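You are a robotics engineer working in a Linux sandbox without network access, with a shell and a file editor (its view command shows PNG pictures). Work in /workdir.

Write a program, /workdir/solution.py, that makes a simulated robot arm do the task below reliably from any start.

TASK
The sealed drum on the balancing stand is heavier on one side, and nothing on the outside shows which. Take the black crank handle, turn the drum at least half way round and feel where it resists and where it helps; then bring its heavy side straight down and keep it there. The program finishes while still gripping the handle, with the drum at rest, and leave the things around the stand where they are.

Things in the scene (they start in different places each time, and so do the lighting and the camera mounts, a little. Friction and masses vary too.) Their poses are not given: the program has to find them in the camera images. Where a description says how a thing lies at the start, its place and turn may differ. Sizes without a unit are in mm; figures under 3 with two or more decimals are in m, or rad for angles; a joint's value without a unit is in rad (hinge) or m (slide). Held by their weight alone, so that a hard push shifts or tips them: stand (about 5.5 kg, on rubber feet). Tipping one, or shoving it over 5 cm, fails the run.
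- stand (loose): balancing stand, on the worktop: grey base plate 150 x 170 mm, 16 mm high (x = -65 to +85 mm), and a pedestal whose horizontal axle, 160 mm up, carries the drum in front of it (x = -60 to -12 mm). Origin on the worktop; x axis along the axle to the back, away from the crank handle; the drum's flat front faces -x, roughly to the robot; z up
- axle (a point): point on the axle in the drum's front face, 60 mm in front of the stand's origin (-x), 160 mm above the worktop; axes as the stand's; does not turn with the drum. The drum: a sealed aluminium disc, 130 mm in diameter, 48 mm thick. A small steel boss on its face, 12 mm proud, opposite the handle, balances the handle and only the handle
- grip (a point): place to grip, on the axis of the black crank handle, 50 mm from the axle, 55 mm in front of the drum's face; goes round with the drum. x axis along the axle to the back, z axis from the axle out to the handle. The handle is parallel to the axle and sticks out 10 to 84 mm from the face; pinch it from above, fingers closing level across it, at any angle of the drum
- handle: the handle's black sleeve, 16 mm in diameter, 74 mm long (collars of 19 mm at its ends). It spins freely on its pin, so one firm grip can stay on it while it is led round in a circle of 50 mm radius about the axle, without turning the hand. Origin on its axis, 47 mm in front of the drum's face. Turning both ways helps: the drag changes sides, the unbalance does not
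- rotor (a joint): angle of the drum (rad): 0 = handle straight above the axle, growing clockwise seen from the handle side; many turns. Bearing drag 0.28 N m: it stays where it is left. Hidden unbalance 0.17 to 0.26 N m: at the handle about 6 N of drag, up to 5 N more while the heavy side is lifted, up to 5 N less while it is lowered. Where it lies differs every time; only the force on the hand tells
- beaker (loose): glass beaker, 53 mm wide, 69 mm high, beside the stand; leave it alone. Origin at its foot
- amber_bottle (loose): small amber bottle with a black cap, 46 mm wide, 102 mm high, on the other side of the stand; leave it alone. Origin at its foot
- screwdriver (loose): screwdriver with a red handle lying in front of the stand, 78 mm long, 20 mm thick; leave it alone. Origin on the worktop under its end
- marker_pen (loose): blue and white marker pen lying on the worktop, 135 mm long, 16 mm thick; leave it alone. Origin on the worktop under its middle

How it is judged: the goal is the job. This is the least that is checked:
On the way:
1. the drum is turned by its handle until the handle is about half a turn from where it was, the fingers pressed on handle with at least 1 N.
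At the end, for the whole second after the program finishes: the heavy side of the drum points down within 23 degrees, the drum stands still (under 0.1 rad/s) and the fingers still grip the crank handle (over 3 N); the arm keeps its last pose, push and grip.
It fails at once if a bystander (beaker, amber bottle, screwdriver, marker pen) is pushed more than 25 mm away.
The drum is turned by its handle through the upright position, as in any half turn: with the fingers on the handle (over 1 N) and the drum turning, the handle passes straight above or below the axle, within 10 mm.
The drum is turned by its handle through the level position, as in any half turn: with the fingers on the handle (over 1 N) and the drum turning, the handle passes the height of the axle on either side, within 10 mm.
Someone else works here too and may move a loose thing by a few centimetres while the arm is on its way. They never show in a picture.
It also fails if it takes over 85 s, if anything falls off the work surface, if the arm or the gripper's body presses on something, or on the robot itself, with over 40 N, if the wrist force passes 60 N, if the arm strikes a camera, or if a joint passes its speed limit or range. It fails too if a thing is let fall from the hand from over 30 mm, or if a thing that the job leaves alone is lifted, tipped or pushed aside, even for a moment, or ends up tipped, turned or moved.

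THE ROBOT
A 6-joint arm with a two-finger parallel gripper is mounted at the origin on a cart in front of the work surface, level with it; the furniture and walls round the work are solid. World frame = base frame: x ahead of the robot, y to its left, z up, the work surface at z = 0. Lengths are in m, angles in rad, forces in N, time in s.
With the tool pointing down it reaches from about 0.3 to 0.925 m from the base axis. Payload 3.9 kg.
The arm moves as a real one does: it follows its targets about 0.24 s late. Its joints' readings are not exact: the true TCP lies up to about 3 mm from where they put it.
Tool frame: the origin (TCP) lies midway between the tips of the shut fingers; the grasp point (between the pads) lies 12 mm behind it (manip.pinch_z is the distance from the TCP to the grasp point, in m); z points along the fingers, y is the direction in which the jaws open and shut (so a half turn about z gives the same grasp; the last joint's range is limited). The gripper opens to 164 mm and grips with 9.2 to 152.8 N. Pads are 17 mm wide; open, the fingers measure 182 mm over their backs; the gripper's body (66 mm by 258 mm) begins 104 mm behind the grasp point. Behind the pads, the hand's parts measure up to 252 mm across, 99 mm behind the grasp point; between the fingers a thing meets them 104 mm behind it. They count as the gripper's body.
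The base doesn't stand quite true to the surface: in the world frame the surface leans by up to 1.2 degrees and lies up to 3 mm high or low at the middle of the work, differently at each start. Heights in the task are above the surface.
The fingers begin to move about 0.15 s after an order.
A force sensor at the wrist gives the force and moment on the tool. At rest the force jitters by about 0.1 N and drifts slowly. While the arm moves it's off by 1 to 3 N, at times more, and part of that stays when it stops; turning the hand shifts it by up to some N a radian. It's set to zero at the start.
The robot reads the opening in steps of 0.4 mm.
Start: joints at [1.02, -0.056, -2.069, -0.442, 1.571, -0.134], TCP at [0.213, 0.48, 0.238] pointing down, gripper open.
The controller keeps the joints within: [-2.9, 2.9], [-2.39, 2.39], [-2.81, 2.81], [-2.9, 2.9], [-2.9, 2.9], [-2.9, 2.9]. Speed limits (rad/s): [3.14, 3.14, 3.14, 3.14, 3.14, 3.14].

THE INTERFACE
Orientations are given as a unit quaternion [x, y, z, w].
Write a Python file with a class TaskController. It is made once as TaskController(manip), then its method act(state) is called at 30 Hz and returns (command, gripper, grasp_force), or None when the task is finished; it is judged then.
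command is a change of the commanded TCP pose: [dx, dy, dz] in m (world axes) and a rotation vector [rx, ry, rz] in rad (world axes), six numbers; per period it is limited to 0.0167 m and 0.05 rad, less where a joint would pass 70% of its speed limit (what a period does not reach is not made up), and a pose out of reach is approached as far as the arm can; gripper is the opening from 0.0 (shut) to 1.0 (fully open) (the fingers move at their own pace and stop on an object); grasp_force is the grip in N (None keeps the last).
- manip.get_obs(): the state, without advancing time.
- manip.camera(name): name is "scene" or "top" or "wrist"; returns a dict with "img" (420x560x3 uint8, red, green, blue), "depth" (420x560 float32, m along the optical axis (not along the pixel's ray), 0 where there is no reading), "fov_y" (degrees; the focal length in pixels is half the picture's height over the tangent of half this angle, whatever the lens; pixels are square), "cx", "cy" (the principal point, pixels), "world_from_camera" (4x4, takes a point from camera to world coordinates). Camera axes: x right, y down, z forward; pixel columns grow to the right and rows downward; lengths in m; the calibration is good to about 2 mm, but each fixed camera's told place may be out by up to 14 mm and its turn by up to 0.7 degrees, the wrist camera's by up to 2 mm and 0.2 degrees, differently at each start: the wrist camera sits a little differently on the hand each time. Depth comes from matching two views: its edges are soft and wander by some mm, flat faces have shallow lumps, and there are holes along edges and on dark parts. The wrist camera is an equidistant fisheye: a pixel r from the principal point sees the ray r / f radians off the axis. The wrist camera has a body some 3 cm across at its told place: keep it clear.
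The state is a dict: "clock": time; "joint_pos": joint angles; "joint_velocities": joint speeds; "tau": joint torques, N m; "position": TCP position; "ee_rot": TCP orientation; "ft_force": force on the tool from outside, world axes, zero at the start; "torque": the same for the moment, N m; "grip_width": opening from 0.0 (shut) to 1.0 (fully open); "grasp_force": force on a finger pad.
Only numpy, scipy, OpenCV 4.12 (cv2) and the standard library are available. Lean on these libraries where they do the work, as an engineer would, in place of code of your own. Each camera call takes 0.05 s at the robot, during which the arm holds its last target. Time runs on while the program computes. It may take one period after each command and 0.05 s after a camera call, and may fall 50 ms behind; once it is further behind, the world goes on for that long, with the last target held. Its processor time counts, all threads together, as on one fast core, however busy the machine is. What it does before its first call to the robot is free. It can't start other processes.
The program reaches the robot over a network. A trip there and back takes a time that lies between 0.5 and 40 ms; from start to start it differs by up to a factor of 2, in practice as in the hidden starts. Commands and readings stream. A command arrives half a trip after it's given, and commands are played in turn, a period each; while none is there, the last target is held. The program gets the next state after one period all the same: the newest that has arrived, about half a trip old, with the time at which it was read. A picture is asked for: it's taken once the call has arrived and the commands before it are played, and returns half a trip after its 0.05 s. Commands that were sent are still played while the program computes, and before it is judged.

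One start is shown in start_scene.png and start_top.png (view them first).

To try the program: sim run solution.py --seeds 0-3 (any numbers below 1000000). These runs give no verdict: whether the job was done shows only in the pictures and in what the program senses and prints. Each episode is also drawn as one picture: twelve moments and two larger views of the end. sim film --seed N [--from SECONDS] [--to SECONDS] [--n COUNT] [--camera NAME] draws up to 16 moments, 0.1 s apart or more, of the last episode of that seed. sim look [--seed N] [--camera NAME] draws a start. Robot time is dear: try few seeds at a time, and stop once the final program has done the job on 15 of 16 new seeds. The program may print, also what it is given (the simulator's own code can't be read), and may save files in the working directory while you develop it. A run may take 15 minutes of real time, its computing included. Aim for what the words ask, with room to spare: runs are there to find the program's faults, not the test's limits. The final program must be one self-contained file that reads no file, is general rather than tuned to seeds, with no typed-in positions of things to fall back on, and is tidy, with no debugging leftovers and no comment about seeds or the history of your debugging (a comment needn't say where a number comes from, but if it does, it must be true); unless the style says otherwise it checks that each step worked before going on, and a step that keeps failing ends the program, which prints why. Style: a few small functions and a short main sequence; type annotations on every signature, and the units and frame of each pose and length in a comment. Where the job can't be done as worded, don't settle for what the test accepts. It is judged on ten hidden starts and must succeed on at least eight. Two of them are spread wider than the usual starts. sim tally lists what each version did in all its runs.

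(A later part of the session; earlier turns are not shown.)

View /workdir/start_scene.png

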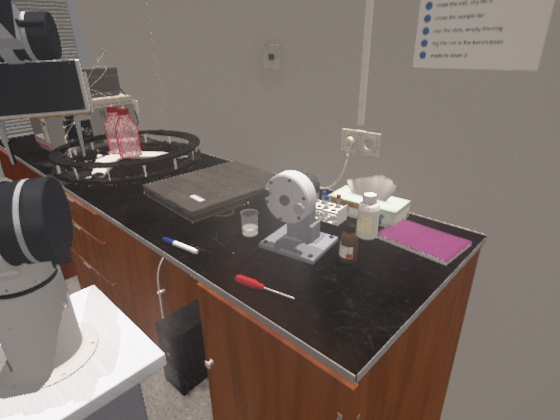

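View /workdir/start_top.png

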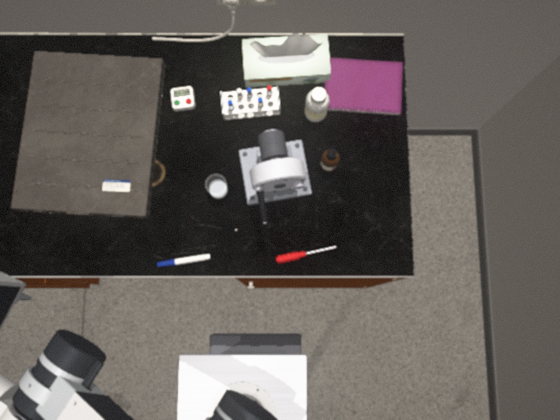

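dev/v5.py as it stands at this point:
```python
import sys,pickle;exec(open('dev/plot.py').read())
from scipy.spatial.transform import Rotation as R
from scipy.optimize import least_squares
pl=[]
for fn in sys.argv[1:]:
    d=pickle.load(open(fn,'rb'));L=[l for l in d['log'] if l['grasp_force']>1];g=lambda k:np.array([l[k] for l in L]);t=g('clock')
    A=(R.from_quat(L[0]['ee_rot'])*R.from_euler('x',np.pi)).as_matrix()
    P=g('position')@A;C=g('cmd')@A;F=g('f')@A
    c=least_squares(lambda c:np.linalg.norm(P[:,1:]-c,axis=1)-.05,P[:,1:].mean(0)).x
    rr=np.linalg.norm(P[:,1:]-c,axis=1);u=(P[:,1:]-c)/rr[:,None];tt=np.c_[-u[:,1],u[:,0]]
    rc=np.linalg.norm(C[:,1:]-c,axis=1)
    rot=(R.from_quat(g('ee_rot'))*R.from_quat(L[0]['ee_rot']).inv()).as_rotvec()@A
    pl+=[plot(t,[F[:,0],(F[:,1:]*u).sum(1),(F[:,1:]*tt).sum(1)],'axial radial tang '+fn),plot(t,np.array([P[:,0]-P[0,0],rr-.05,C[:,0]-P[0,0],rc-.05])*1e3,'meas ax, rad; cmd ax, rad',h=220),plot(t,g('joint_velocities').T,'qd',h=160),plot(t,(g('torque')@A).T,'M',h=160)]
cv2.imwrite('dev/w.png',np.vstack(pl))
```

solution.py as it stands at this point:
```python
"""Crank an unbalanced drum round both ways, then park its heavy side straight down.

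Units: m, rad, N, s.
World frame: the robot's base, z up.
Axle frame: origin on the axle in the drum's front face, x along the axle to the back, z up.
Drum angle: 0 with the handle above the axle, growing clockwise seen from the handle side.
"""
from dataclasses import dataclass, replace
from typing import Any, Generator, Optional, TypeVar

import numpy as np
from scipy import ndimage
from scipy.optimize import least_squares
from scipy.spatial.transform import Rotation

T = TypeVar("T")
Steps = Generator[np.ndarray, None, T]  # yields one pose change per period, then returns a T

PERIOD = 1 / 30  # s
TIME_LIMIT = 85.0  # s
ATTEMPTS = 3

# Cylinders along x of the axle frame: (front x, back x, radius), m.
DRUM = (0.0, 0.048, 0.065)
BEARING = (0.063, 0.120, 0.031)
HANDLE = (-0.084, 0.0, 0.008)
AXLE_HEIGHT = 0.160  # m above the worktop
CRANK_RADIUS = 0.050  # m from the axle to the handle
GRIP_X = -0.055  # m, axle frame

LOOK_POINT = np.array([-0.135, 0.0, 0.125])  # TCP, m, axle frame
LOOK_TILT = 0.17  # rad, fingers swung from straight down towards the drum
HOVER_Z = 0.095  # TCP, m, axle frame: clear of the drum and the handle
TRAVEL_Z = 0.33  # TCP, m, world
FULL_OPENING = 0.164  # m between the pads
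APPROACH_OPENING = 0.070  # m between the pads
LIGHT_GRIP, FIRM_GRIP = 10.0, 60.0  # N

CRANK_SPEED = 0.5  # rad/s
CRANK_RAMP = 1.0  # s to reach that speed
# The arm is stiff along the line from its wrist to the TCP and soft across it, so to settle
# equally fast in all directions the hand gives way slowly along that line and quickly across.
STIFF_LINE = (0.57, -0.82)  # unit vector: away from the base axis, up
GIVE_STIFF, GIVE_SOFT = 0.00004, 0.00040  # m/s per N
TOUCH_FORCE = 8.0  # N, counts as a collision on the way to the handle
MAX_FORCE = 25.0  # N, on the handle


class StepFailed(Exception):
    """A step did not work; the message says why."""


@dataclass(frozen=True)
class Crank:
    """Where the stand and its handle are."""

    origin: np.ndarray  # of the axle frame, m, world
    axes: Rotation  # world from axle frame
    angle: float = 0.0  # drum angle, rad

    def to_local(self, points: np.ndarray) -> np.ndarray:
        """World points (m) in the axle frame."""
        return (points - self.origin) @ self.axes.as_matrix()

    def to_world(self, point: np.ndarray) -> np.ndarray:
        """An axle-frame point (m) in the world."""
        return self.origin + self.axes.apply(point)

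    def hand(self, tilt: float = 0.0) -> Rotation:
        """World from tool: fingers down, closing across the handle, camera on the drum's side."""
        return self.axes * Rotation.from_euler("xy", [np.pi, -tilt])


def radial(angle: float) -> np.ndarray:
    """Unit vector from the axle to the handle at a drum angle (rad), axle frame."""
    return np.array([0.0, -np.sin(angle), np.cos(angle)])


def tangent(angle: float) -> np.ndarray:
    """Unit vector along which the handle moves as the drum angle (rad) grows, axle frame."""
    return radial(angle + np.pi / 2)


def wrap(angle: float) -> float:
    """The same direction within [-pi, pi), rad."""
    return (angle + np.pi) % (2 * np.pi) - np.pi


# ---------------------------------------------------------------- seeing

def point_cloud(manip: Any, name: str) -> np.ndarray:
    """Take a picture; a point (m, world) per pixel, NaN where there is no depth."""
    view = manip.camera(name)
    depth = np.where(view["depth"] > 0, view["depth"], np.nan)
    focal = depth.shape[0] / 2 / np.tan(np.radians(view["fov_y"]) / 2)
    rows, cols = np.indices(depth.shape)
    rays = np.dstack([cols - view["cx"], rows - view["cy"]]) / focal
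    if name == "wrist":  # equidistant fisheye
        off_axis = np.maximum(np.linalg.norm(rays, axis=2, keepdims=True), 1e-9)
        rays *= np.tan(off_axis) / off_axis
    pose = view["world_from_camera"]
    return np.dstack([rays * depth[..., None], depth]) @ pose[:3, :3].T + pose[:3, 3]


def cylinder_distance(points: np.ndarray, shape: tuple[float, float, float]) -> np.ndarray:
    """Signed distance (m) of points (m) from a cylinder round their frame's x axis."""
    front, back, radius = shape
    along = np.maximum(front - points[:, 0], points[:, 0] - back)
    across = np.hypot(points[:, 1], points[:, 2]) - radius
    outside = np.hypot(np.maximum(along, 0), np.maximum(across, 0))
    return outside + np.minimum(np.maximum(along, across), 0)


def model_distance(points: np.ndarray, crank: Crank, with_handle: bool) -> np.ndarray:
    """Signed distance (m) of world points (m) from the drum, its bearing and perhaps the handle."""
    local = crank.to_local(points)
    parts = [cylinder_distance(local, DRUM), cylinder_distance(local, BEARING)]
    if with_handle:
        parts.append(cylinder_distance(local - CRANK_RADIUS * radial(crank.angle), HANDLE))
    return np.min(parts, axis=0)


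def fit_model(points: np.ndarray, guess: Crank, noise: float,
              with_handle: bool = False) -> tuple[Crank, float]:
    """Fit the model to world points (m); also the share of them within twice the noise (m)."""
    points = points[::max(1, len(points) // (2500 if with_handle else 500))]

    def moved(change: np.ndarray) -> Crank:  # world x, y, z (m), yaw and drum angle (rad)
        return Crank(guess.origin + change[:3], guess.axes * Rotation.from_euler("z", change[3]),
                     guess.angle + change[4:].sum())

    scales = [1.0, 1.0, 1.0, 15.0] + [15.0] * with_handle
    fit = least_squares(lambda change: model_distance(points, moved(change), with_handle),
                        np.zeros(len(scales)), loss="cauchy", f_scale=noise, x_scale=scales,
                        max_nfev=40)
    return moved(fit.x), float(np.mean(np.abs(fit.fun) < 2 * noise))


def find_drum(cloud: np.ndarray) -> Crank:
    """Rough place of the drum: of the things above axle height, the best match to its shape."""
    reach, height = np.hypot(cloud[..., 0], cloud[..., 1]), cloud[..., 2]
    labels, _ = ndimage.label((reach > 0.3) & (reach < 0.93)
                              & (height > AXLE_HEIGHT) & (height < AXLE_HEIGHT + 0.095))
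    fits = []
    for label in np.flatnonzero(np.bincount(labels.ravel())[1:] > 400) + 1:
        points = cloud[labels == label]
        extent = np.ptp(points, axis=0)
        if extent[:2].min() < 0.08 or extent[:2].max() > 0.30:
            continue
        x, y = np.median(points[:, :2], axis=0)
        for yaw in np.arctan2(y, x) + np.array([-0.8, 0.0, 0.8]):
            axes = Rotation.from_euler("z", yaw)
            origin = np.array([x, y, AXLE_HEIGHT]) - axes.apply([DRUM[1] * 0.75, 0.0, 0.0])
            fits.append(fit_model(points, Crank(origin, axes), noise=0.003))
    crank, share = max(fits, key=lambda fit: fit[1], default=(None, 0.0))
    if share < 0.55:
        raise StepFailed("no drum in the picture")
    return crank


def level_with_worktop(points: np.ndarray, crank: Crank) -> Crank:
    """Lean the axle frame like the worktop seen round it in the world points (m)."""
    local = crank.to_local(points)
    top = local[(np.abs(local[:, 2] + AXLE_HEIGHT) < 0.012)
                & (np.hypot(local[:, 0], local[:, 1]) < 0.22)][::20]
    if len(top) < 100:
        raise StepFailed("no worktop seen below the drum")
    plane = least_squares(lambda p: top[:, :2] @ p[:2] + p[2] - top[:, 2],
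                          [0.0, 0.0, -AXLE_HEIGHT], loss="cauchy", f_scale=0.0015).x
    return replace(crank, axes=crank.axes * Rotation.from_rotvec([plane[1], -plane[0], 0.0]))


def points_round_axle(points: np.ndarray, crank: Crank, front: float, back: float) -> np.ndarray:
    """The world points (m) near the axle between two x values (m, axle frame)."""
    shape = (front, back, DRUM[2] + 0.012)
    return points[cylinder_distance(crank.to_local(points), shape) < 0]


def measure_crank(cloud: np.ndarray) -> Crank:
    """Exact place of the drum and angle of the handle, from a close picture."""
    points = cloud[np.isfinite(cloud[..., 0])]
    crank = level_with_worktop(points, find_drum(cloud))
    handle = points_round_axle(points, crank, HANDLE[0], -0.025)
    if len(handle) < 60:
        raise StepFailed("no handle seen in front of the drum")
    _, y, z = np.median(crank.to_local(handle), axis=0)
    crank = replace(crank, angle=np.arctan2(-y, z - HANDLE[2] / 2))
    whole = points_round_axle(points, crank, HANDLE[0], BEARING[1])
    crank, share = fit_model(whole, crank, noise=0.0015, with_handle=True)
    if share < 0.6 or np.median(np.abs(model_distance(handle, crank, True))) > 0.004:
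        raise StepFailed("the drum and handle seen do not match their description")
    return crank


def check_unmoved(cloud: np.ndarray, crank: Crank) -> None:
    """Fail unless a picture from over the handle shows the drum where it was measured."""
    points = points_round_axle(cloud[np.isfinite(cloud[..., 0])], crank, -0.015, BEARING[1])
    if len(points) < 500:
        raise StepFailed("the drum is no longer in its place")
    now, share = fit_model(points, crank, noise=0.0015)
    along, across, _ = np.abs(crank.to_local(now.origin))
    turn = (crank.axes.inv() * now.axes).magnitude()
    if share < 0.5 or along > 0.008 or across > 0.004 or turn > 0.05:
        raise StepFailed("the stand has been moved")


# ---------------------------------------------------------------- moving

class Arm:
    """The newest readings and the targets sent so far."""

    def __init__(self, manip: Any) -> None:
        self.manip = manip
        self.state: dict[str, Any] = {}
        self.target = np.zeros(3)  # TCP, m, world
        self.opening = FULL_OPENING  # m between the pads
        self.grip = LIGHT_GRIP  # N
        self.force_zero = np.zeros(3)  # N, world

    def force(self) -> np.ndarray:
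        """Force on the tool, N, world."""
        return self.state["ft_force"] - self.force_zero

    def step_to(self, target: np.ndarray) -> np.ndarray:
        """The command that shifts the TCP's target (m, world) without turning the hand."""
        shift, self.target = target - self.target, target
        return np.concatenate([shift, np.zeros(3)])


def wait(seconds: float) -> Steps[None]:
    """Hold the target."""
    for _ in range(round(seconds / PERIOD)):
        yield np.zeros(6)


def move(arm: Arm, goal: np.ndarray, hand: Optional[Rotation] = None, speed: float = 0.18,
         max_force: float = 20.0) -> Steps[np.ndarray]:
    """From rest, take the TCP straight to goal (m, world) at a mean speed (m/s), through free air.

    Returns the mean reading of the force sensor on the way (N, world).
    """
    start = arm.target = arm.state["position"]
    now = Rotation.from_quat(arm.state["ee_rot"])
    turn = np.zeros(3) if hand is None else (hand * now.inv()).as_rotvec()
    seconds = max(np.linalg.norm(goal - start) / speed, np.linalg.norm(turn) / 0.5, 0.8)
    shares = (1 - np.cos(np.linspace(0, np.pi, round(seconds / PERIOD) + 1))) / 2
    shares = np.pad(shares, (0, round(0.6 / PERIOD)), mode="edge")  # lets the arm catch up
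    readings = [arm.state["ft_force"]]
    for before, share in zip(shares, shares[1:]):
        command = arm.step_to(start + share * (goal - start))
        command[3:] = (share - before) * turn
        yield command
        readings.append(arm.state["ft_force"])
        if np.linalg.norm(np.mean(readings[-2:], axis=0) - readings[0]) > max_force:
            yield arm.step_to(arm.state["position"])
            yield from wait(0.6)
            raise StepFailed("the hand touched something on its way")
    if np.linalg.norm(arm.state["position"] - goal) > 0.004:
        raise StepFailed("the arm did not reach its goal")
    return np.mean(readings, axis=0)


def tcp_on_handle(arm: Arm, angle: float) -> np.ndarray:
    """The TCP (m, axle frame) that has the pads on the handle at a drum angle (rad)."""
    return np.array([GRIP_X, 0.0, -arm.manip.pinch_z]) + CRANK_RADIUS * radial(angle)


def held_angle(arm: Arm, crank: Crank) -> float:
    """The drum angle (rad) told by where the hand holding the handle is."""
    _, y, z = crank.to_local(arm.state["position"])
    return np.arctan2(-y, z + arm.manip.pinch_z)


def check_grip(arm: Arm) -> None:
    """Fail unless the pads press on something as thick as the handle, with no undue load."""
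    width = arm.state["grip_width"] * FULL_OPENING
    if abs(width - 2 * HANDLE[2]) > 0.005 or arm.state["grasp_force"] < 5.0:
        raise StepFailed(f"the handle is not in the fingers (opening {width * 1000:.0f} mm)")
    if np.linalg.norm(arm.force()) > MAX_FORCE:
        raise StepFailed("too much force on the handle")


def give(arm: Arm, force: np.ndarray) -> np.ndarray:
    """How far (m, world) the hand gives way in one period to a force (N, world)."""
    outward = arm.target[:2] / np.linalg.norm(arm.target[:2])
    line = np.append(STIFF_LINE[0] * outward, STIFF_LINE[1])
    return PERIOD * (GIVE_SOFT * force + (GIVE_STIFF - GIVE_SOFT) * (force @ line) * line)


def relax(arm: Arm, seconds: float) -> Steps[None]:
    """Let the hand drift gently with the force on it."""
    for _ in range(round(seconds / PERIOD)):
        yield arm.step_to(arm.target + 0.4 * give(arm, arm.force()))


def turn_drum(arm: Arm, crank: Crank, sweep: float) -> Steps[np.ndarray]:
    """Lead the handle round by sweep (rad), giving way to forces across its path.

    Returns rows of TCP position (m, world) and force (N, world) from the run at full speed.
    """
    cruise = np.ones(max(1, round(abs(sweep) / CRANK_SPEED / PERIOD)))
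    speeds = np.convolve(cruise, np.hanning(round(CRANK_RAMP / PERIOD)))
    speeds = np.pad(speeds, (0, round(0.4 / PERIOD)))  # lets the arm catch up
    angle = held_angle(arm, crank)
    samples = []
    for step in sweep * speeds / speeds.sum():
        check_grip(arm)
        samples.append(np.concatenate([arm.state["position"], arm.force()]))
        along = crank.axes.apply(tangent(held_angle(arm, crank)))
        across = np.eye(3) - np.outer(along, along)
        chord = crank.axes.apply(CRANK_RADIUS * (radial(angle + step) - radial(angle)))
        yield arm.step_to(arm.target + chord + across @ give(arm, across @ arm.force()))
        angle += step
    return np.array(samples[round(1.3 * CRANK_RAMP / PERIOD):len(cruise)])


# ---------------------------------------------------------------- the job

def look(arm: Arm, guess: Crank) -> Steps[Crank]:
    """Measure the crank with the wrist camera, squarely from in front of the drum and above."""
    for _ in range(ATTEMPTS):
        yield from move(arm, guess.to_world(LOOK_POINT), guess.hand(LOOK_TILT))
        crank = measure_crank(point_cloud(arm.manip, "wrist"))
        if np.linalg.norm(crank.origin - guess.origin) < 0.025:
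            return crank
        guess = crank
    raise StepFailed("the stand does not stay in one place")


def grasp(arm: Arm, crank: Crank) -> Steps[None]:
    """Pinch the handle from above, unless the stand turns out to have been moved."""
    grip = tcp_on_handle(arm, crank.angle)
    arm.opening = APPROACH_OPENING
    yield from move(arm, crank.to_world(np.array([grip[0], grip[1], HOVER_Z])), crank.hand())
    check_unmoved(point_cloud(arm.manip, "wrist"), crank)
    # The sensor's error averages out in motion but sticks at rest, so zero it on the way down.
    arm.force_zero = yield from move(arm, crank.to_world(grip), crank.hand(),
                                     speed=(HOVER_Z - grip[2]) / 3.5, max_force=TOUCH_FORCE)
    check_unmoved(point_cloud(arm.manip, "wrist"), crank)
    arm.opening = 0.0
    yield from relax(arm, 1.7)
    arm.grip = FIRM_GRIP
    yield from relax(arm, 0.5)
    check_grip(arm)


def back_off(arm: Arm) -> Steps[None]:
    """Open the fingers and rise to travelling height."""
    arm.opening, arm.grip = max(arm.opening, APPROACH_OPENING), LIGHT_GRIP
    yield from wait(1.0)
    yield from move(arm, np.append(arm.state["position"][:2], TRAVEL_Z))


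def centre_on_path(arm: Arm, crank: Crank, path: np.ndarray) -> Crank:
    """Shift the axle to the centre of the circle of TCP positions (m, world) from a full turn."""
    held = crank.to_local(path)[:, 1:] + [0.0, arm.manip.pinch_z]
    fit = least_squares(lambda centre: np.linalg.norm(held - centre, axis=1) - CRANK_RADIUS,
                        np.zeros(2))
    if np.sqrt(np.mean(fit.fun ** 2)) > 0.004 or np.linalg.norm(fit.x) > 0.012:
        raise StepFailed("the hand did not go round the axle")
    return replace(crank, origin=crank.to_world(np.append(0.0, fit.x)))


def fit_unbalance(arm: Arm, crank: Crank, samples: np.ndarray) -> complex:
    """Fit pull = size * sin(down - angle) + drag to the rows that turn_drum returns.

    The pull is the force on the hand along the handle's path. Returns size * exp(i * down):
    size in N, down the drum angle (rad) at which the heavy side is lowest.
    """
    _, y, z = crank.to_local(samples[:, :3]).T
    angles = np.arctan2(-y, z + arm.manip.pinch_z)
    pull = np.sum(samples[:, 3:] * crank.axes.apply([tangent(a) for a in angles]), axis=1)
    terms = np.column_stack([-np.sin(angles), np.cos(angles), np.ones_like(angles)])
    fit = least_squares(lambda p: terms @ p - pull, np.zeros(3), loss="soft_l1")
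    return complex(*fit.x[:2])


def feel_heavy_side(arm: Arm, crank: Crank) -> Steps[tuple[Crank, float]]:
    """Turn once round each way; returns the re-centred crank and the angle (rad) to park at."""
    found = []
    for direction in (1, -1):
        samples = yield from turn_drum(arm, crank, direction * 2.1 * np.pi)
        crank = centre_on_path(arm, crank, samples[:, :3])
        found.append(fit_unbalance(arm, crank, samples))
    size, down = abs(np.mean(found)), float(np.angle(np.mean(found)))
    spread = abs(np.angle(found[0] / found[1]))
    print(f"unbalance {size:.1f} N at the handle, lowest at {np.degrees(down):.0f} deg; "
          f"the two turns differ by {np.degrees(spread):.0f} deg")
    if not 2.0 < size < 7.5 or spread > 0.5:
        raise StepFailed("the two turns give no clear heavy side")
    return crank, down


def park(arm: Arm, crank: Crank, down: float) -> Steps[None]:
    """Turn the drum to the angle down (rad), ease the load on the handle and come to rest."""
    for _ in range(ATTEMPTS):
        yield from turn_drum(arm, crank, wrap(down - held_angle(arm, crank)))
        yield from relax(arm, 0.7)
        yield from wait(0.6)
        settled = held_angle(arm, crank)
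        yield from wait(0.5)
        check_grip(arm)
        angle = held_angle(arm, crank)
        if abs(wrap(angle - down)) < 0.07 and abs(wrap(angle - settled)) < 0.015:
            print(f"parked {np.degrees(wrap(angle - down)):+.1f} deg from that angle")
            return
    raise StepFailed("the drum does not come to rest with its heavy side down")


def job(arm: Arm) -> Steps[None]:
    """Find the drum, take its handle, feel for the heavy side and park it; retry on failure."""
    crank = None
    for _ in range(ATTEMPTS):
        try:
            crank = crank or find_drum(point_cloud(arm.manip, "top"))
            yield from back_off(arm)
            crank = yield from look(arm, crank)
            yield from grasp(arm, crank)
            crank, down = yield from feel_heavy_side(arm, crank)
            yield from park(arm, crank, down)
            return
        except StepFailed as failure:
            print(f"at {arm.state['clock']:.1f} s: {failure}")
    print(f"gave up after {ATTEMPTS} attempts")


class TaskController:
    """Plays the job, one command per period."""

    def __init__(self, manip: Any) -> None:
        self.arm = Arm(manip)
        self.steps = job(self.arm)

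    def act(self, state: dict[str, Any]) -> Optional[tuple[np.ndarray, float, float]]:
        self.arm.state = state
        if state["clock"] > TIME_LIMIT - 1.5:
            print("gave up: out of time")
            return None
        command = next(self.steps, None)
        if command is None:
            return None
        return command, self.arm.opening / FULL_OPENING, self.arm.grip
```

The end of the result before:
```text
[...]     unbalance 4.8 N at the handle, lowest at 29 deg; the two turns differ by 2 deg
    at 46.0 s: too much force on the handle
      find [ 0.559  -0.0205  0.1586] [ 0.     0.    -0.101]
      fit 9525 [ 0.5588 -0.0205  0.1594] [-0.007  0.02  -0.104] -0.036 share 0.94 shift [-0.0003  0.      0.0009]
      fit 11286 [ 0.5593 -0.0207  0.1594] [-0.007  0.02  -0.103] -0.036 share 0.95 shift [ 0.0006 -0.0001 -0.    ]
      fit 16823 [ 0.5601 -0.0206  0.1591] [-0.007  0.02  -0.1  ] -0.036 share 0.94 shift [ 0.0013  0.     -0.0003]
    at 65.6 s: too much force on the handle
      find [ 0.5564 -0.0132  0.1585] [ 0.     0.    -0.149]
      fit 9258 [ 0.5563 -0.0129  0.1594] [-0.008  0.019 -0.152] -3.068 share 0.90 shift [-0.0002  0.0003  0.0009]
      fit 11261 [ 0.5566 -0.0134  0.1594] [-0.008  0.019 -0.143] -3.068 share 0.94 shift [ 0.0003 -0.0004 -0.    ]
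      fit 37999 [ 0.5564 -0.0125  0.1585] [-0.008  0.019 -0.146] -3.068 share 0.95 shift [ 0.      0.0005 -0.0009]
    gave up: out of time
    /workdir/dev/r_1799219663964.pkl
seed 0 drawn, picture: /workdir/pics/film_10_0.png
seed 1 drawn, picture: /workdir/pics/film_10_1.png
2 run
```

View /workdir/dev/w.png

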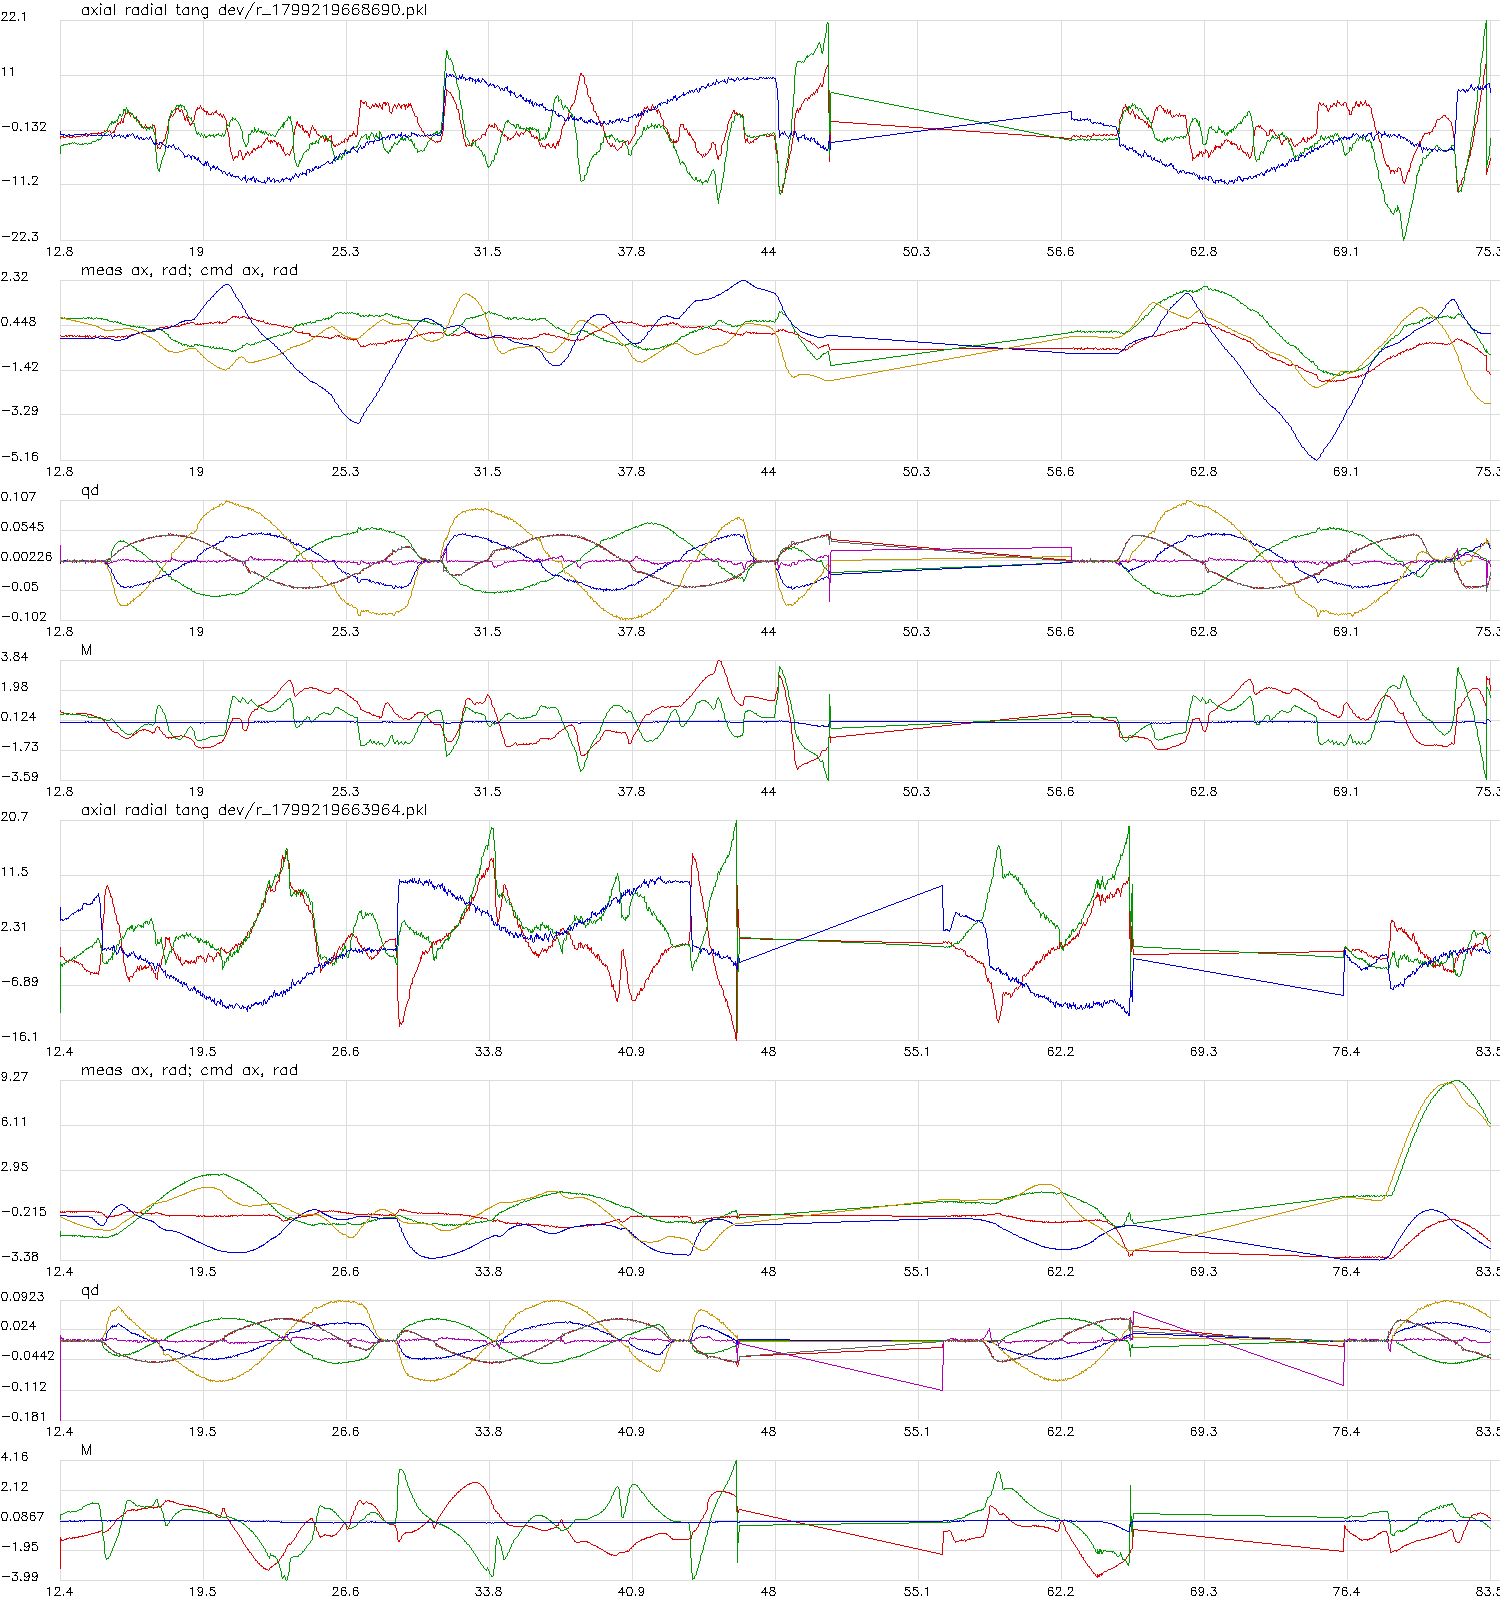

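```bash
cd /workdir; cat > dev/exp.py <<'E'

def turn2(arm,crank,sweep,st,gs,gf,ff,speed=.5):
    cruise = np.ones(max(1, round(abs(sweep) / speed / PERIOD)))
    speeds = np.convolve(cruise, np.hanning(round(CRANK_RAMP / PERIOD)))
    speeds = np.pad(speeds, (0, round(0.3 / PERIOD)))
    out=arm.target[:2]/np.linalg.norm(arm.target[:2]);line=crank.axes.inv().apply(np.append(.57*out,-.82));U=np.outer(line,line)
    G=gf*(np.eye(3)-U)+gs*U;C=ff*(np.eye(3)-U)
    q=crank.to_local(arm.target)+[0,0,.0115];a=np.arctan2(-q[1],q[2]);d=np.array([q[0]-GRIP_X,np.hypot(q[1],q[2])-.05])
    prev=None;S=[];pf=None
    for step in sweep*speeds/speeds.sum():
        F=crank.axes.inv().apply(arm.force());h=held_angle(arm,crank)
        if np.linalg.norm(F)>32: print('abort');return
        N=np.array([[1,0,0],radial(h)]);p=F@tangent(h);S.append(np.r_[N@F,p,F[1],np.linalg.norm(F)])
        pf=p if pf is None else pf+.3*(p-pf)
        a+=step
        f=-np.array([[1,0,0],radial(a)])@C@tangent(a)*pf
        if prev is not None: d+=f-prev
        prev=f
        d+=PERIOD*N@G@N.T@N@F
        yield arm.step_to(crank.to_world(tcp_on_handle(arm,a)+[d[0],0,0]+d[1]*radial(a)))
    S=np.array(S);print(gs*1e3,gf*1e3,ff*1e3,'dir',np.sign(sweep),'rms',np.sqrt((S[:,:2]**2).mean(0)).round(1),'max ax,rad,t,lat,all',abs(S).max(0).round(1))
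def job(arm):
    crank=find_drum(point_cloud(arm.manip,'top'))
    yield from back_off(arm)
    crank=yield from look(arm,crank)
    yield from grasp(arm,crank)
    for sg,gs,gf,ff in ((1,.08,.4,0),(-1,.08,.4,0),(1,.08,.4,.2),(-1,.08,.4,.2),(1,.15,.3,.2)):
        yield from turn2(arm,crank,sg*6.1,None,gs/1e3,gf/1e3,ff/1e3)
E
cat solution.py dev/exp.py dev/wrap.py > dev/run.py; sim run dev/run.py --seeds 0-1; python3 dev/v5.py $(ls -t dev/r_*|head -2)
```

View /workdir/dev/w.png

```text
seed 0: ran (82.93 s)
  peaks (forces smoothed over 0.04 s; joint_speed as a share of its limit): {'wrist_N': 22.04, 'joint_speed': 0.26}
  printed:
      find [ 0.5419 -0.0266  0.1671] [0.    0.    0.281]
      find [ 0.5302 -0.0268  0.1666] [0.    0.    0.304]
      fit 9395 [ 0.5301 -0.0264  0.1667] [0.01  0.002 0.295] 1.966 share 0.91 shift [0.     0.0004 0.0001]
      fit 10895 [ 0.5317 -0.0265  0.1663] [0.01  0.003 0.289] 1.966 share 0.93 shift [ 0.0014 -0.0005 -0.0004]
      fit 26451 [ 0.5318 -0.0258  0.1646] [0.01  0.003 0.283] 1.966 share 0.95 shift [ 0.0018  0.0001 -0.0021]
    0.08 0.4 0.0 dir 1.0 rms [3.6 2.4] max ax,rad,t,lat,all [ 7.7  7.5 11.1 12.4 14.5]
    0.08 0.4 0.0 dir -1.0 rms [3.7 4. ] max ax,rad,t,lat,all [11.   9.3 10.9 11.6 17.1]
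    0.08 0.4 0.2 dir 1.0 rms [4.4 5.1] max ax,rad,t,lat,all [12.5 13.9 11.  11.7 16.5]
    0.08 0.4 0.2 dir -1.0 rms [3.  5.7] max ax,rad,t,lat,all [ 8.5 18.3 10.7 16.2 22.5]
    0.15 0.3 0.2 dir 1.0 rms [4.3 5.3] max ax,rad,t,lat,all [15.4 14.1 10.9 11.9 20.8]
    /workdir/dev/r_1799219825699.pkl
seed 1: ran (82.63 s)
  peaks (forces smoothed over 0.04 s; joint_speed as a share of its limit): {'wrist_N': 22.12, 'joint_speed': 0.23}
  printed:
      find [ 0.5527 -0.0086  0.1517] [ 0.     0.    -0.111]
      find [ 0.5593 -0.0218  0.1587] [ 0.     0.    -0.085]
      fit 9977 [ 0.5589 -0.0213  0.1595] [-0.007  0.02  -0.096] -1.178 share 0.92 shift [-0.0005  0.0005  0.0009]
      fit 11190 [ 0.5595 -0.0216  0.1595] [-0.007  0.02  -0.091] -1.178 share 0.94 shift [ 0.0006 -0.0003  0.    ]
      fit 21104 [ 0.5601 -0.0214  0.1591] [-0.006  0.02  -0.084] -1.178 share 0.96 shift [ 0.0012 -0.0001 -0.0004]
    0.08 0.4 0.0 dir 1.0 rms [4.2 3.9] max ax,rad,t,lat,all [12.3  8.8 11.4 11.9 16.8]
    0.08 0.4 0.0 dir -1.0 rms [5.  5.5] max ax,rad,t,lat,all [13.1 16.6 10.9 10.9 21.2]
    0.08 0.4 0.2 dir 1.0 rms [3.6 4. ] max ax,rad,t,lat,all [15.6  9.  11.4 11.1 17.1]
    0.08 0.4 0.2 dir -1.0 rms [4.2 5.2] max ax,rad,t,lat,all [13.2 17.8 11.3 11.1 22.9]
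    0.15 0.3 0.2 dir 1.0 rms [3.6 4.4] max ax,rad,t,lat,all [15.4  9.2 11.2 13.2 16.6]
    /workdir/dev/r_1799219824560.pkl
seed 0 drawn, picture: /workdir/pics/film_12_0.png
seed 1 drawn, picture: /workdir/pics/film_12_1.png
2 run
```

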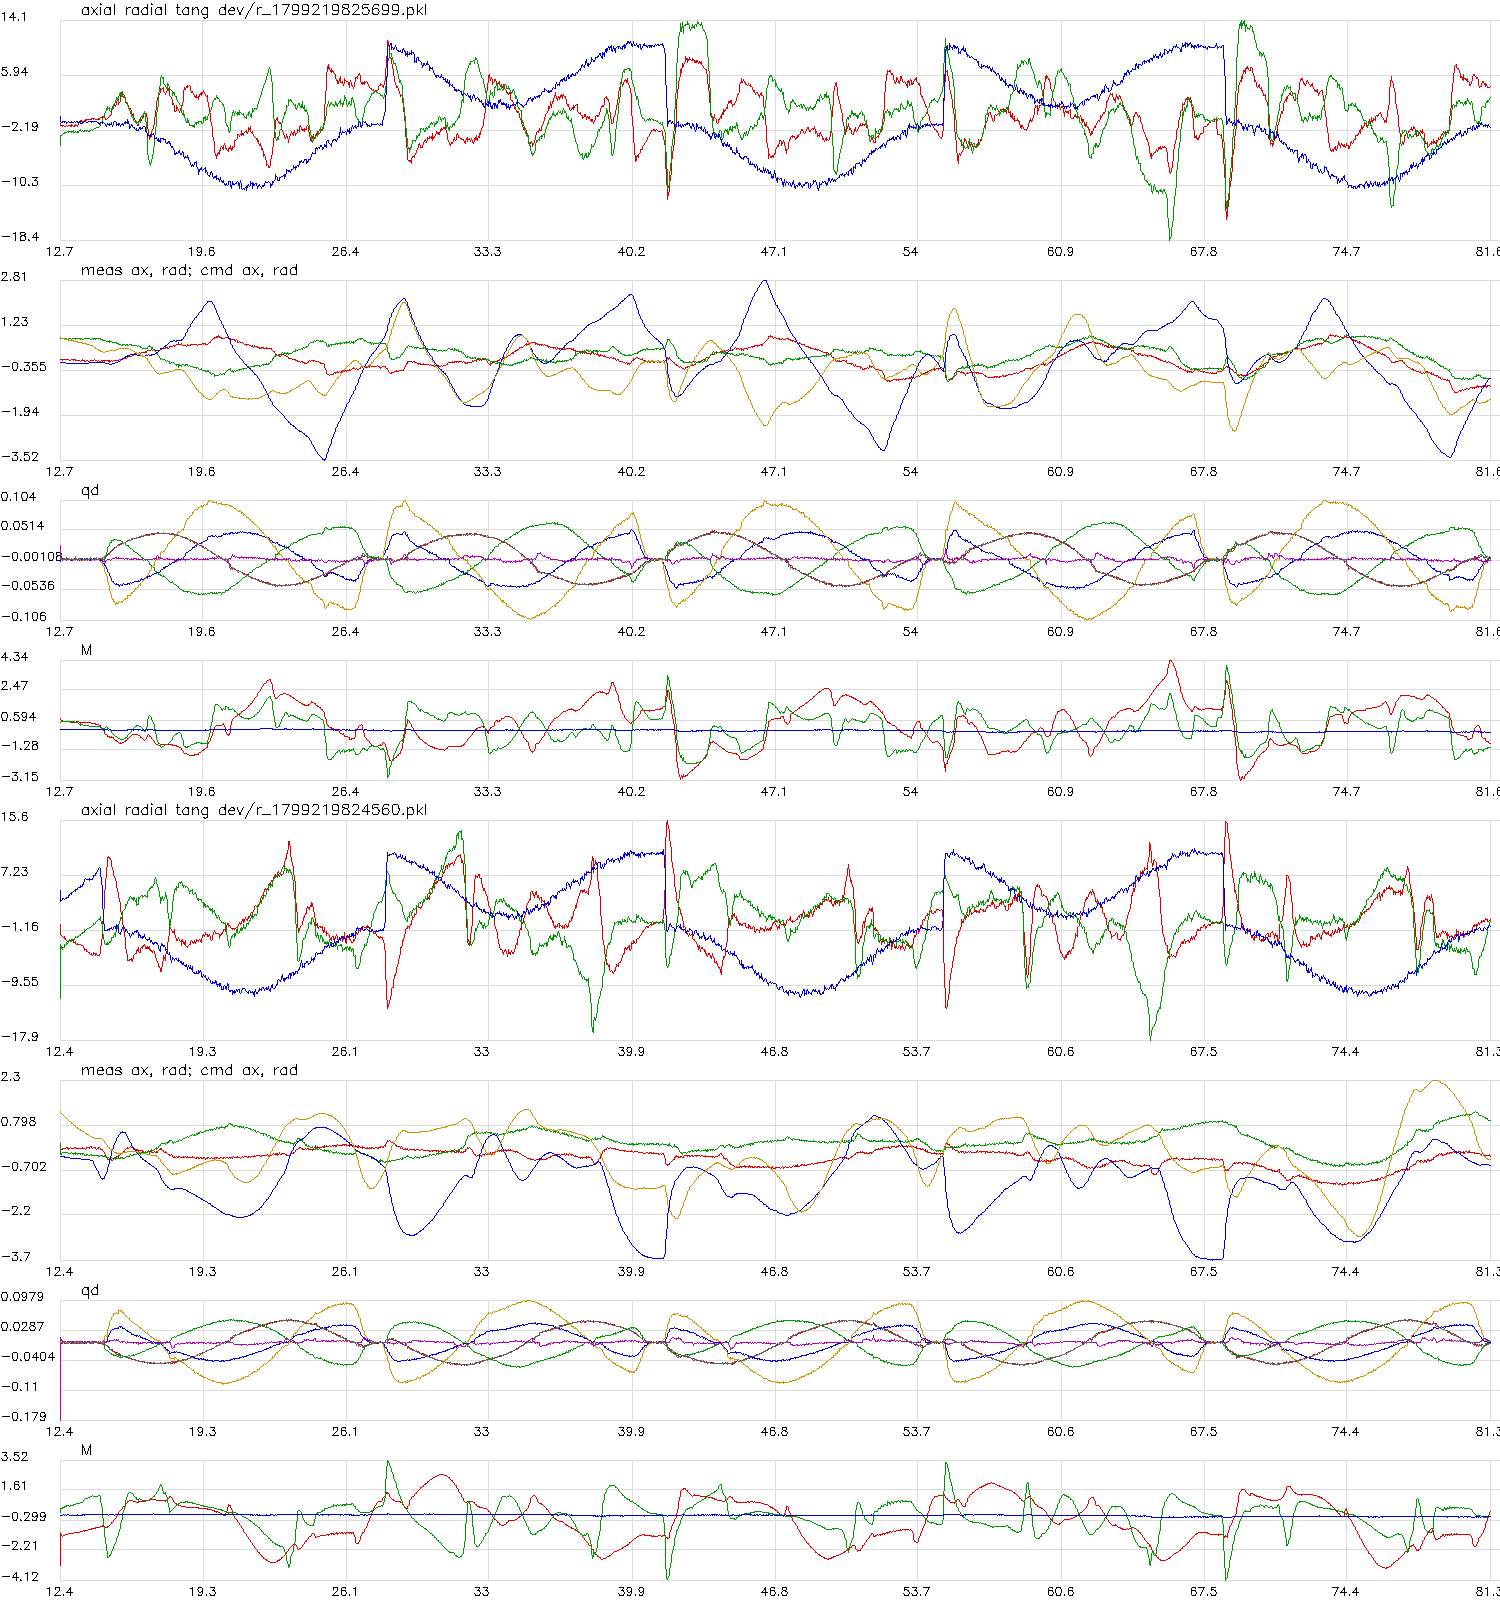

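```bash
cd /workdir; python3 - <<'E'
s=open('solution.py').read()
def rep(a,b):
    global s
    assert s.count(a)==1,a
    s=s.replace(a,b)
def between(a,b,new):
    global s
    i=s.index(a);j=s.index(b,i);s=s[:i]+new+s[j:]
rep('''# The arm is stiff along the line from its wrist to the TCP and soft across it, so to settle
# equally fast in all directions the hand gives way slowly along that line and quickly across.
''','''# The arm is stiff along the line from its wrist to the TCP and soft across it, so the hand
# gives way to forces slowly along that line and quickly across it.
''')
rep("0.00004, 0.00040","0.00008, 0.00040")
rep("TOUCH_FORCE = 8.0","TOUCH_FORCE = 6.0")
rep("MAX_FORCE = 25.0","MAX_FORCE = 35.0")
rep('''    """From rest, take the TCP straight to goal (m, world) at a mean speed (m/s), through free air.

    Returns the mean reading of the force sensor on the way (N, world).
''','''    """From rest, take the TCP through free air to goal (m, world), curving round the robot's base.

    hand is world from tool at the goal, speed the mean speed (m/s), max_force (N) the change of
    force that stops the move. Returns the force sensor's mean reading on the way (N, world).
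''')
rep('''        command = arm.step_to(start + share * (goal - start))
''','''        xy = complex(*start[:2]) * (complex(*goal[:2]) / complex(*start[:2])) ** share
        command = arm.step_to(np.array([xy.real, xy.imag, start[2] + share * (goal - start)[2]]))
''')
between('def held_angle','def check_grip','''def held_handle(arm: Arm, crank: Crank, tcp: np.ndarray) -> np.ndarray:
    """Where the pads are (m, axle frame) with the TCP at the given points (m, world)."""
    return crank.to_local(tcp) + [0.0, 0.0, arm.manip.pinch_z]


def held_angle(arm: Arm, crank: Crank) -> float:
    """The drum angle (rad) told by where the hand holding the handle is."""
    return float(angle_of(held_handle(arm, crank, arm.state["position"])))


''')
rep('''def wrap(''','''def angle_of(points: np.ndarray) -> np.ndarray:
    """The drum angles (rad) that put the handle on the given points (m, axle frame)."""
    return np.arctan2(-points[..., 1], points[..., 2])


def wrap(''')
rep('''    _, y, z = np.median(crank.to_local(handle), axis=0)
    crank = replace(crank, angle=np.arctan2(-y, z - HANDLE[2] / 2))
''','''    crank = replace(crank, angle=float(angle_of(np.median(crank.to_local(handle), axis=0))))
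''')
rep("0.4 * give","0.5 * give")
between('    angle = held_angle(arm, crank)\n    samples','    return np.array(samples','''    pads = held_handle(arm, crank, arm.target)
    angle = float(angle_of(pads))
    # The target's offset from the handle's circle, along the axle and away from it (m).
    slack = np.array([pads[0] - GRIP_X, np.hypot(*pads[1:]) - CRANK_RADIUS])
    samples = []
    for step in sweep * speeds / speeds.sum():
        check_grip(arm)
        samples.append(np.concatenate([arm.state["position"], arm.force()]))
        across = crank.axes.apply([[1.0, 0.0, 0.0], radial(held_angle(arm, crank))])
        slack += across @ give(arm, across.T @ across @ arm.force())
        angle += step
        offset = [slack[0], 0.0, 0.0] + slack[1] * radial(angle)
        yield arm.step_to(crank.to_world(tcp_on_handle(arm, angle) + offset))
''')
rep("held = crank.to_local(path)[:, 1:] + [0.0, arm.manip.pinch_z]","held = held_handle(arm, crank, path)[:, 1:]")
rep('''    _, y, z = crank.to_local(samples[:, :3]).T
    angles = np.arctan2(-y, z + arm.manip.pinch_z)
''','''    angles = angle_of(held_handle(arm, crank, samples[:, :3]))
''')
rep('''    crank = None
    for _ in range(ATTEMPTS):
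        try:
            crank = crank or find_drum(point_cloud(arm.manip, "top"))
''','''    crank, down = None, None
    for _ in range(ATTEMPTS):
        try:
            crank = crank or survey(arm)
''')
rep('''            crank, down = yield from feel''','''            if down is None:
                crank, down = yield from feel''')
rep('''def look(''','''def survey(arm: Arm) -> Crank:
    """Rough place of the drum from a fixed camera."""
    try:
        return find_drum(point_cloud(arm.manip, "top"))
    except StepFailed:
        return find_drum(point_cloud(arm.manip, "scene"))


def look(''')
open('solution.py','w').write(s)
E
cat > dev/t2.py <<'E'
import sys,glob,pickle;sys.path.insert(0,'.')
from solution import *
class M:
    def __init__(s,v):s.v=v
    def camera(s,n):return s.v
for fn in sorted(glob.glob('dev/p0_*')):
    d=pickle.load(open(fn,'rb'))
    for n in('top','scene'):
        try:c=find_drum(point_cloud(M(d[n]),n));print(n,c.origin.round(3),c.axes.as_euler('xyz')[2].round(2))
        except StepFailed as e:print(n,e)
for fn in sorted(glob.glob('dev/r_*'))[:2]:
    V=[point_cloud(M(v),n) for n,v in pickle.load(open(fn,'rb'))['views']]
    c=measure_crank(V[1])
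    for cl in V[2:4]:
        miss=[]
        for r in(0,.012,.02,.03,.05):
            for a in np.arange(8)*np.pi/4:
                try: check_unmoved(cl,replace(c,origin=c.to_world(np.array([r*np.cos(a),r*np.sin(a),0]))));miss.append((r,round(float(a),1)))
                except StepFailed: pass
                if r==0:break
        print('accepted',miss)
E
python3 dev/t2.py; cat solution.py dev/wrap.py > dev/run.py; sim run dev/run.py --seeds 2-5
```

```text
top [ 0.518 -0.084  0.163] -0.26
scene [ 0.507 -0.069  0.155] -0.26
top [ 0.585 -0.14   0.165] -0.26
scene [ 0.565 -0.138  0.158] -0.27
top [ 0.541 -0.028  0.167] 0.32
scene [ 0.499 -0.072  0.196] 0.33
top [ 0.55  -0.01   0.149] -0.06
scene [ 0.563 -0.025  0.158] -0.05
accepted [(0, 0.0)]
accepted [(0, 0.0)]
accepted [(0, 0.0)]
accepted [(0, 0.0)]
seed 2: ran (52.43 s)
  peaks (forces smoothed over 0.04 s; joint_speed as a share of its limit): {'wrist_N': 18.63, 'joint_speed': 0.2}
  printed:
      find [ 0.5838 -0.1425  0.1647] [ 0.     0.    -0.212]
      find [ 0.5704 -0.144   0.1572] [ 0.    0.   -0.26]
      fit 9384 [ 0.5704 -0.1445  0.1573] [ 0.008  0.002 -0.25 ] 0.632 share 0.92 shift [ 0.0001 -0.0005  0.0001]
      fit 11053 [ 0.5711 -0.1445  0.1571] [ 0.008  0.002 -0.258] 0.632 share 0.94 shift [ 0.0007  0.0002 -0.0002]
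      fit 17950 [ 0.5713 -0.1441  0.1571] [ 0.008  0.002 -0.255] 0.632 share 0.95 shift [ 0.0008  0.0005 -0.0002]
      turn 3.86 N -83.0 deg drag -5.75 rms 0.34 | radial rms 4.0 max 9.8 axial rms 3.5 max 6.5 lat max 11.4 | circ 0.07 mm [ 0.5706 -0.1435  0.1571]
      turn 3.88 N -84.8 deg drag 5.89 rms 0.31 | radial rms 5.1 max 12.1 axial rms 4.5 max 11.8 lat max 11.4 | circ 0.25 mm [ 0.5706 -0.1437  0.1569]
    unbalance 3.9 N at the handle, lowest at -84 deg; the two turns differ by 2 deg
    parked -0.4 deg from that angle
    /workdir/dev/r_1799219950566.pkl
seed 3: ran (84.89 s, 0.25 s of it while the program computed)
  peaks (forces smoothed over 0.04 s; joint_speed as a share of its limit): {'wrist_N': 37.47, 'joint_speed': 0.32}
  printed:
      find [ 0.5143 -0.081   0.162 ] [ 0.     0.    -0.265]
      find [ 0.5133 -0.0752  0.1602] [ 0.     0.    -0.216]
      fit 9141 [ 0.5141 -0.0757  0.1596] [ 0.006 -0.014 -0.209] -2.563 share 0.90 shift [ 0.0008 -0.0003 -0.0006]
      fit 11356 [ 0.5148 -0.076   0.1592] [ 0.006 -0.014 -0.203] -2.563 share 0.94 shift [ 0.0007 -0.0001 -0.0003]
      fit 34343 [ 0.5159 -0.0755  0.1581] [ 0.006 -0.014 -0.214] -2.563 share 0.94 shift [ 0.0017  0.0006 -0.0015]
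      turn 4.35 N 29.5 deg drag -6.27 rms 1.17 | radial rms 6.2 max 22.6 axial rms 4.1 max 13.3 lat max 12.8 | circ 0.37 mm [ 0.5141 -0.0755  0.1593]
    at 31.0 s: too much force on the handle
      find [ 0.5105 -0.0693  0.1602] [ 0.    0.   -0.24]
      fit 9273 [ 0.511  -0.0695  0.1594] [ 0.007 -0.014 -0.24 ] 3.087 share 0.91 shift [ 0.0005 -0.     -0.0007]
      fit 11228 [ 0.5102 -0.069   0.1591] [ 0.007 -0.014 -0.242] 3.087 share 0.95 shift [-0.0009  0.0003 -0.0003]
      fit 37537 [ 0.5124 -0.0692  0.1579] [ 0.007 -0.014 -0.242] 3.087 share 0.95 shift [ 0.0013  0.0006 -0.0016]
      turn 4.17 N 25.7 deg drag -5.85 rms 0.30 | radial rms 2.9 max 9.3 axial rms 3.1 max 6.5 lat max 12.9 | circ 0.12 mm [ 0.511  -0.0692  0.1596]
    at 58.9 s: too much force on the handle
      find [ 0.5095 -0.0642  0.1601] [ 0.     0.    -0.265]
      fit 9220 [ 0.51   -0.0643  0.1595] [ 0.007 -0.014 -0.268] 3.022 share 0.90 shift [ 0.0006  0.     -0.0007]
      fit 11203 [ 0.5109 -0.0637  0.1592] [ 0.007 -0.014 -0.277] 3.022 share 0.94 shift [ 0.0006  0.0009 -0.0003]
      fit 37347 [ 0.5101 -0.0629  0.1579] [ 0.007 -0.014 -0.281] 3.022 share 0.94 shift [-0.0003  0.0014 -0.0016]
    gave up: out of time
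    /workdir/dev/r_1799219991615.pkl
seed 4: ran (84.88 s, 0.05 s of it while the program computed)
  peaks (forces smoothed over 0.04 s; joint_speed as a share of its limit): {'wrist_N': 37.76, 'joint_speed': 0.25}
  printed:
      find [ 0.5675 -0.0857  0.1496] [0.    0.    0.056]
      find [ 0.5785 -0.091   0.1605] [0.    0.    0.112]
      fit 10101 [ 0.5785 -0.0911  0.1612] [-0.006  0.017  0.116] 0.684 share 0.91 shift [-0.     -0.0001  0.0007]
      fit 11242 [ 0.5787 -0.0915  0.1606] [-0.006  0.017  0.115] 0.684 share 0.95 shift [ 0.0001 -0.0004 -0.0006]
      fit 18003 [ 0.5797 -0.0909  0.1604] [-0.006  0.017  0.113] 0.684 share 0.95 shift [ 0.0012  0.0001 -0.0009]
      turn 4.74 N 46.5 deg drag -6.01 rms 0.40 | radial rms 7.2 max 22.7 axial rms 4.5 max 12.3 lat max 13.7 | circ 0.78 mm [ 0.5783 -0.0896  0.1608]
    at 32.8 s: too much force on the handle
      find [ 0.578  -0.0899  0.1603] [0.    0.    0.112]
      fit 9617 [ 0.5778 -0.0897  0.161 ] [-0.006  0.016  0.107] -0.368 share 0.92 shift [-0.0002  0.0002  0.0007]
      fit 11308 [ 0.5781 -0.0892  0.1609] [-0.006  0.016  0.103] -0.368 share 0.94 shift [ 0.0004  0.0005 -0.0001]
      fit 17299 [ 0.5789 -0.0888  0.1606] [-0.006  0.016  0.103] -0.368 share 0.95 shift [ 0.0012  0.0008 -0.0003]
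      turn 5.08 N 135.6 deg drag -11.11 rms 3.99 | radial rms 7.7 max 19.4 axial rms 4.6 max 17.5 lat max 13.6 | circ 1.16 mm [ 0.5776 -0.0873  0.1614]
    at 60.9 s: too much force on the handle
      find [ 0.5682 -0.0502  0.1602] [0.    0.    0.157]
      fit 9436 [ 0.5682 -0.0503  0.1609] [-0.005  0.017  0.159] 0.325 share 0.93 shift [ 0.     -0.      0.0007]
      find [ 0.5679 -0.0495  0.1604] [0.    0.    0.151]
      fit 9655 [ 0.568  -0.05    0.1611] [-0.006  0.017  0.16 ] 0.333 share 0.93 shift [-0.     -0.0006  0.0007]
      fit 11274 [ 0.5678 -0.0497  0.1607] [-0.006  0.017  0.15 ] 0.333 share 0.94 shift [-0.0002  0.0004 -0.0004]
      fit 17050 [ 0.5681 -0.0495  0.1606] [-0.006  0.017  0.155] 0.333 share 0.94 shift [ 0.0001  0.0005 -0.0005]
    gave up: out of time
    /workdir/dev/r_1799219998016.pkl
seed 5: ran (84.87 s, 0.28 s of it while the program computed)
  peaks (forces smoothed over 0.04 s; joint_speed as a share of its limit): {'wrist_N': 38.67, 'joint_speed': 0.33}
  printed:
      find [ 0.4967 -0.0852  0.1434] [ 0.     0.    -0.003]
      find [ 0.4985 -0.081   0.1572] [0.    0.    0.026]
      fit 10079 [ 0.4983 -0.081   0.1573] [0.013 0.003 0.026] -2.826 share 0.90 shift [-0.0002 -0.      0.0001]
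      fit 11278 [ 0.4978 -0.0807  0.157 ] [0.013 0.003 0.024] -2.826 share 0.94 shift [-0.0005  0.0003 -0.0003]
      fit 37234 [ 0.4995 -0.0804  0.1572] [0.013 0.003 0.03 ] -2.826 share 0.94 shift [ 0.0012  0.0006 -0.0001]
      turn 4.31 N 47.8 deg drag -6.01 rms 0.74 | radial rms 4.5 max 13.2 axial rms 3.1 max 7.7 lat max 13.6 | circ 0.32 mm [ 0.4983 -0.0808  0.1576]
    at 30.0 s: too much force on the handle
      find [ 0.4934 -0.0527  0.1574] [ 0.     0.    -0.097]
      fit 9304 [ 0.4935 -0.0528  0.1576] [ 0.013  0.005 -0.096] 2.918 share 0.91 shift [ 0.0001 -0.      0.0002]
      find [ 0.4938 -0.0525  0.1578] [ 0.     0.    -0.098]
      fit 9487 [ 0.4938 -0.0525  0.1579] [ 0.013  0.004 -0.099] 2.892 share 0.91 shift [-0.      0.      0.0001]
      fit 11347 [ 0.4941 -0.0525  0.1575] [ 0.013  0.004 -0.093] 2.892 share 0.94 shift [ 0.0003  0.0001 -0.0004]
      fit 37390 [ 0.4948 -0.0518  0.1577] [ 0.013  0.004 -0.103] 2.892 share 0.94 shift [ 0.001   0.0008 -0.0003]
      turn 3.91 N 51.0 deg drag -6.14 rms 0.69 | radial rms 9.6 max 19.5 axial rms 4.6 max 13.8 lat max 12.7 | circ 1.12 mm [ 0.4941 -0.0493  0.1585]
    at 71.8 s: too much force on the handle
      find [ 0.491  -0.0466  0.1578] [ 0.     0.    -0.131]
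      fit 9304 [ 0.4909 -0.0469  0.158 ] [ 0.013  0.005 -0.128] 2.965 share 0.91 shift [-0.     -0.0002  0.0002]
      fit 11374 [ 0.4909 -0.0467  0.1576] [ 0.013  0.005 -0.126] 2.965 share 0.94 shift [-0.      0.0002 -0.0003]
      fit 37952 [ 0.4922 -0.046   0.1578] [ 0.013  0.005 -0.13 ] 2.965 share 0.94 shift [ 0.0011  0.001  -0.0002]
    gave up: out of time
    /workdir/dev/r_1799219994939.pkl
seed 2 drawn, picture: /workdir/pics/film_16_2.png
seed 3 drawn, picture: /workdir/pics/film_16_3.png
seed 4 drawn, picture: /workdir/pics/film_16_4.png
seed 5 drawn, picture: /workdir/pics/film_16_5.png
4 run
```

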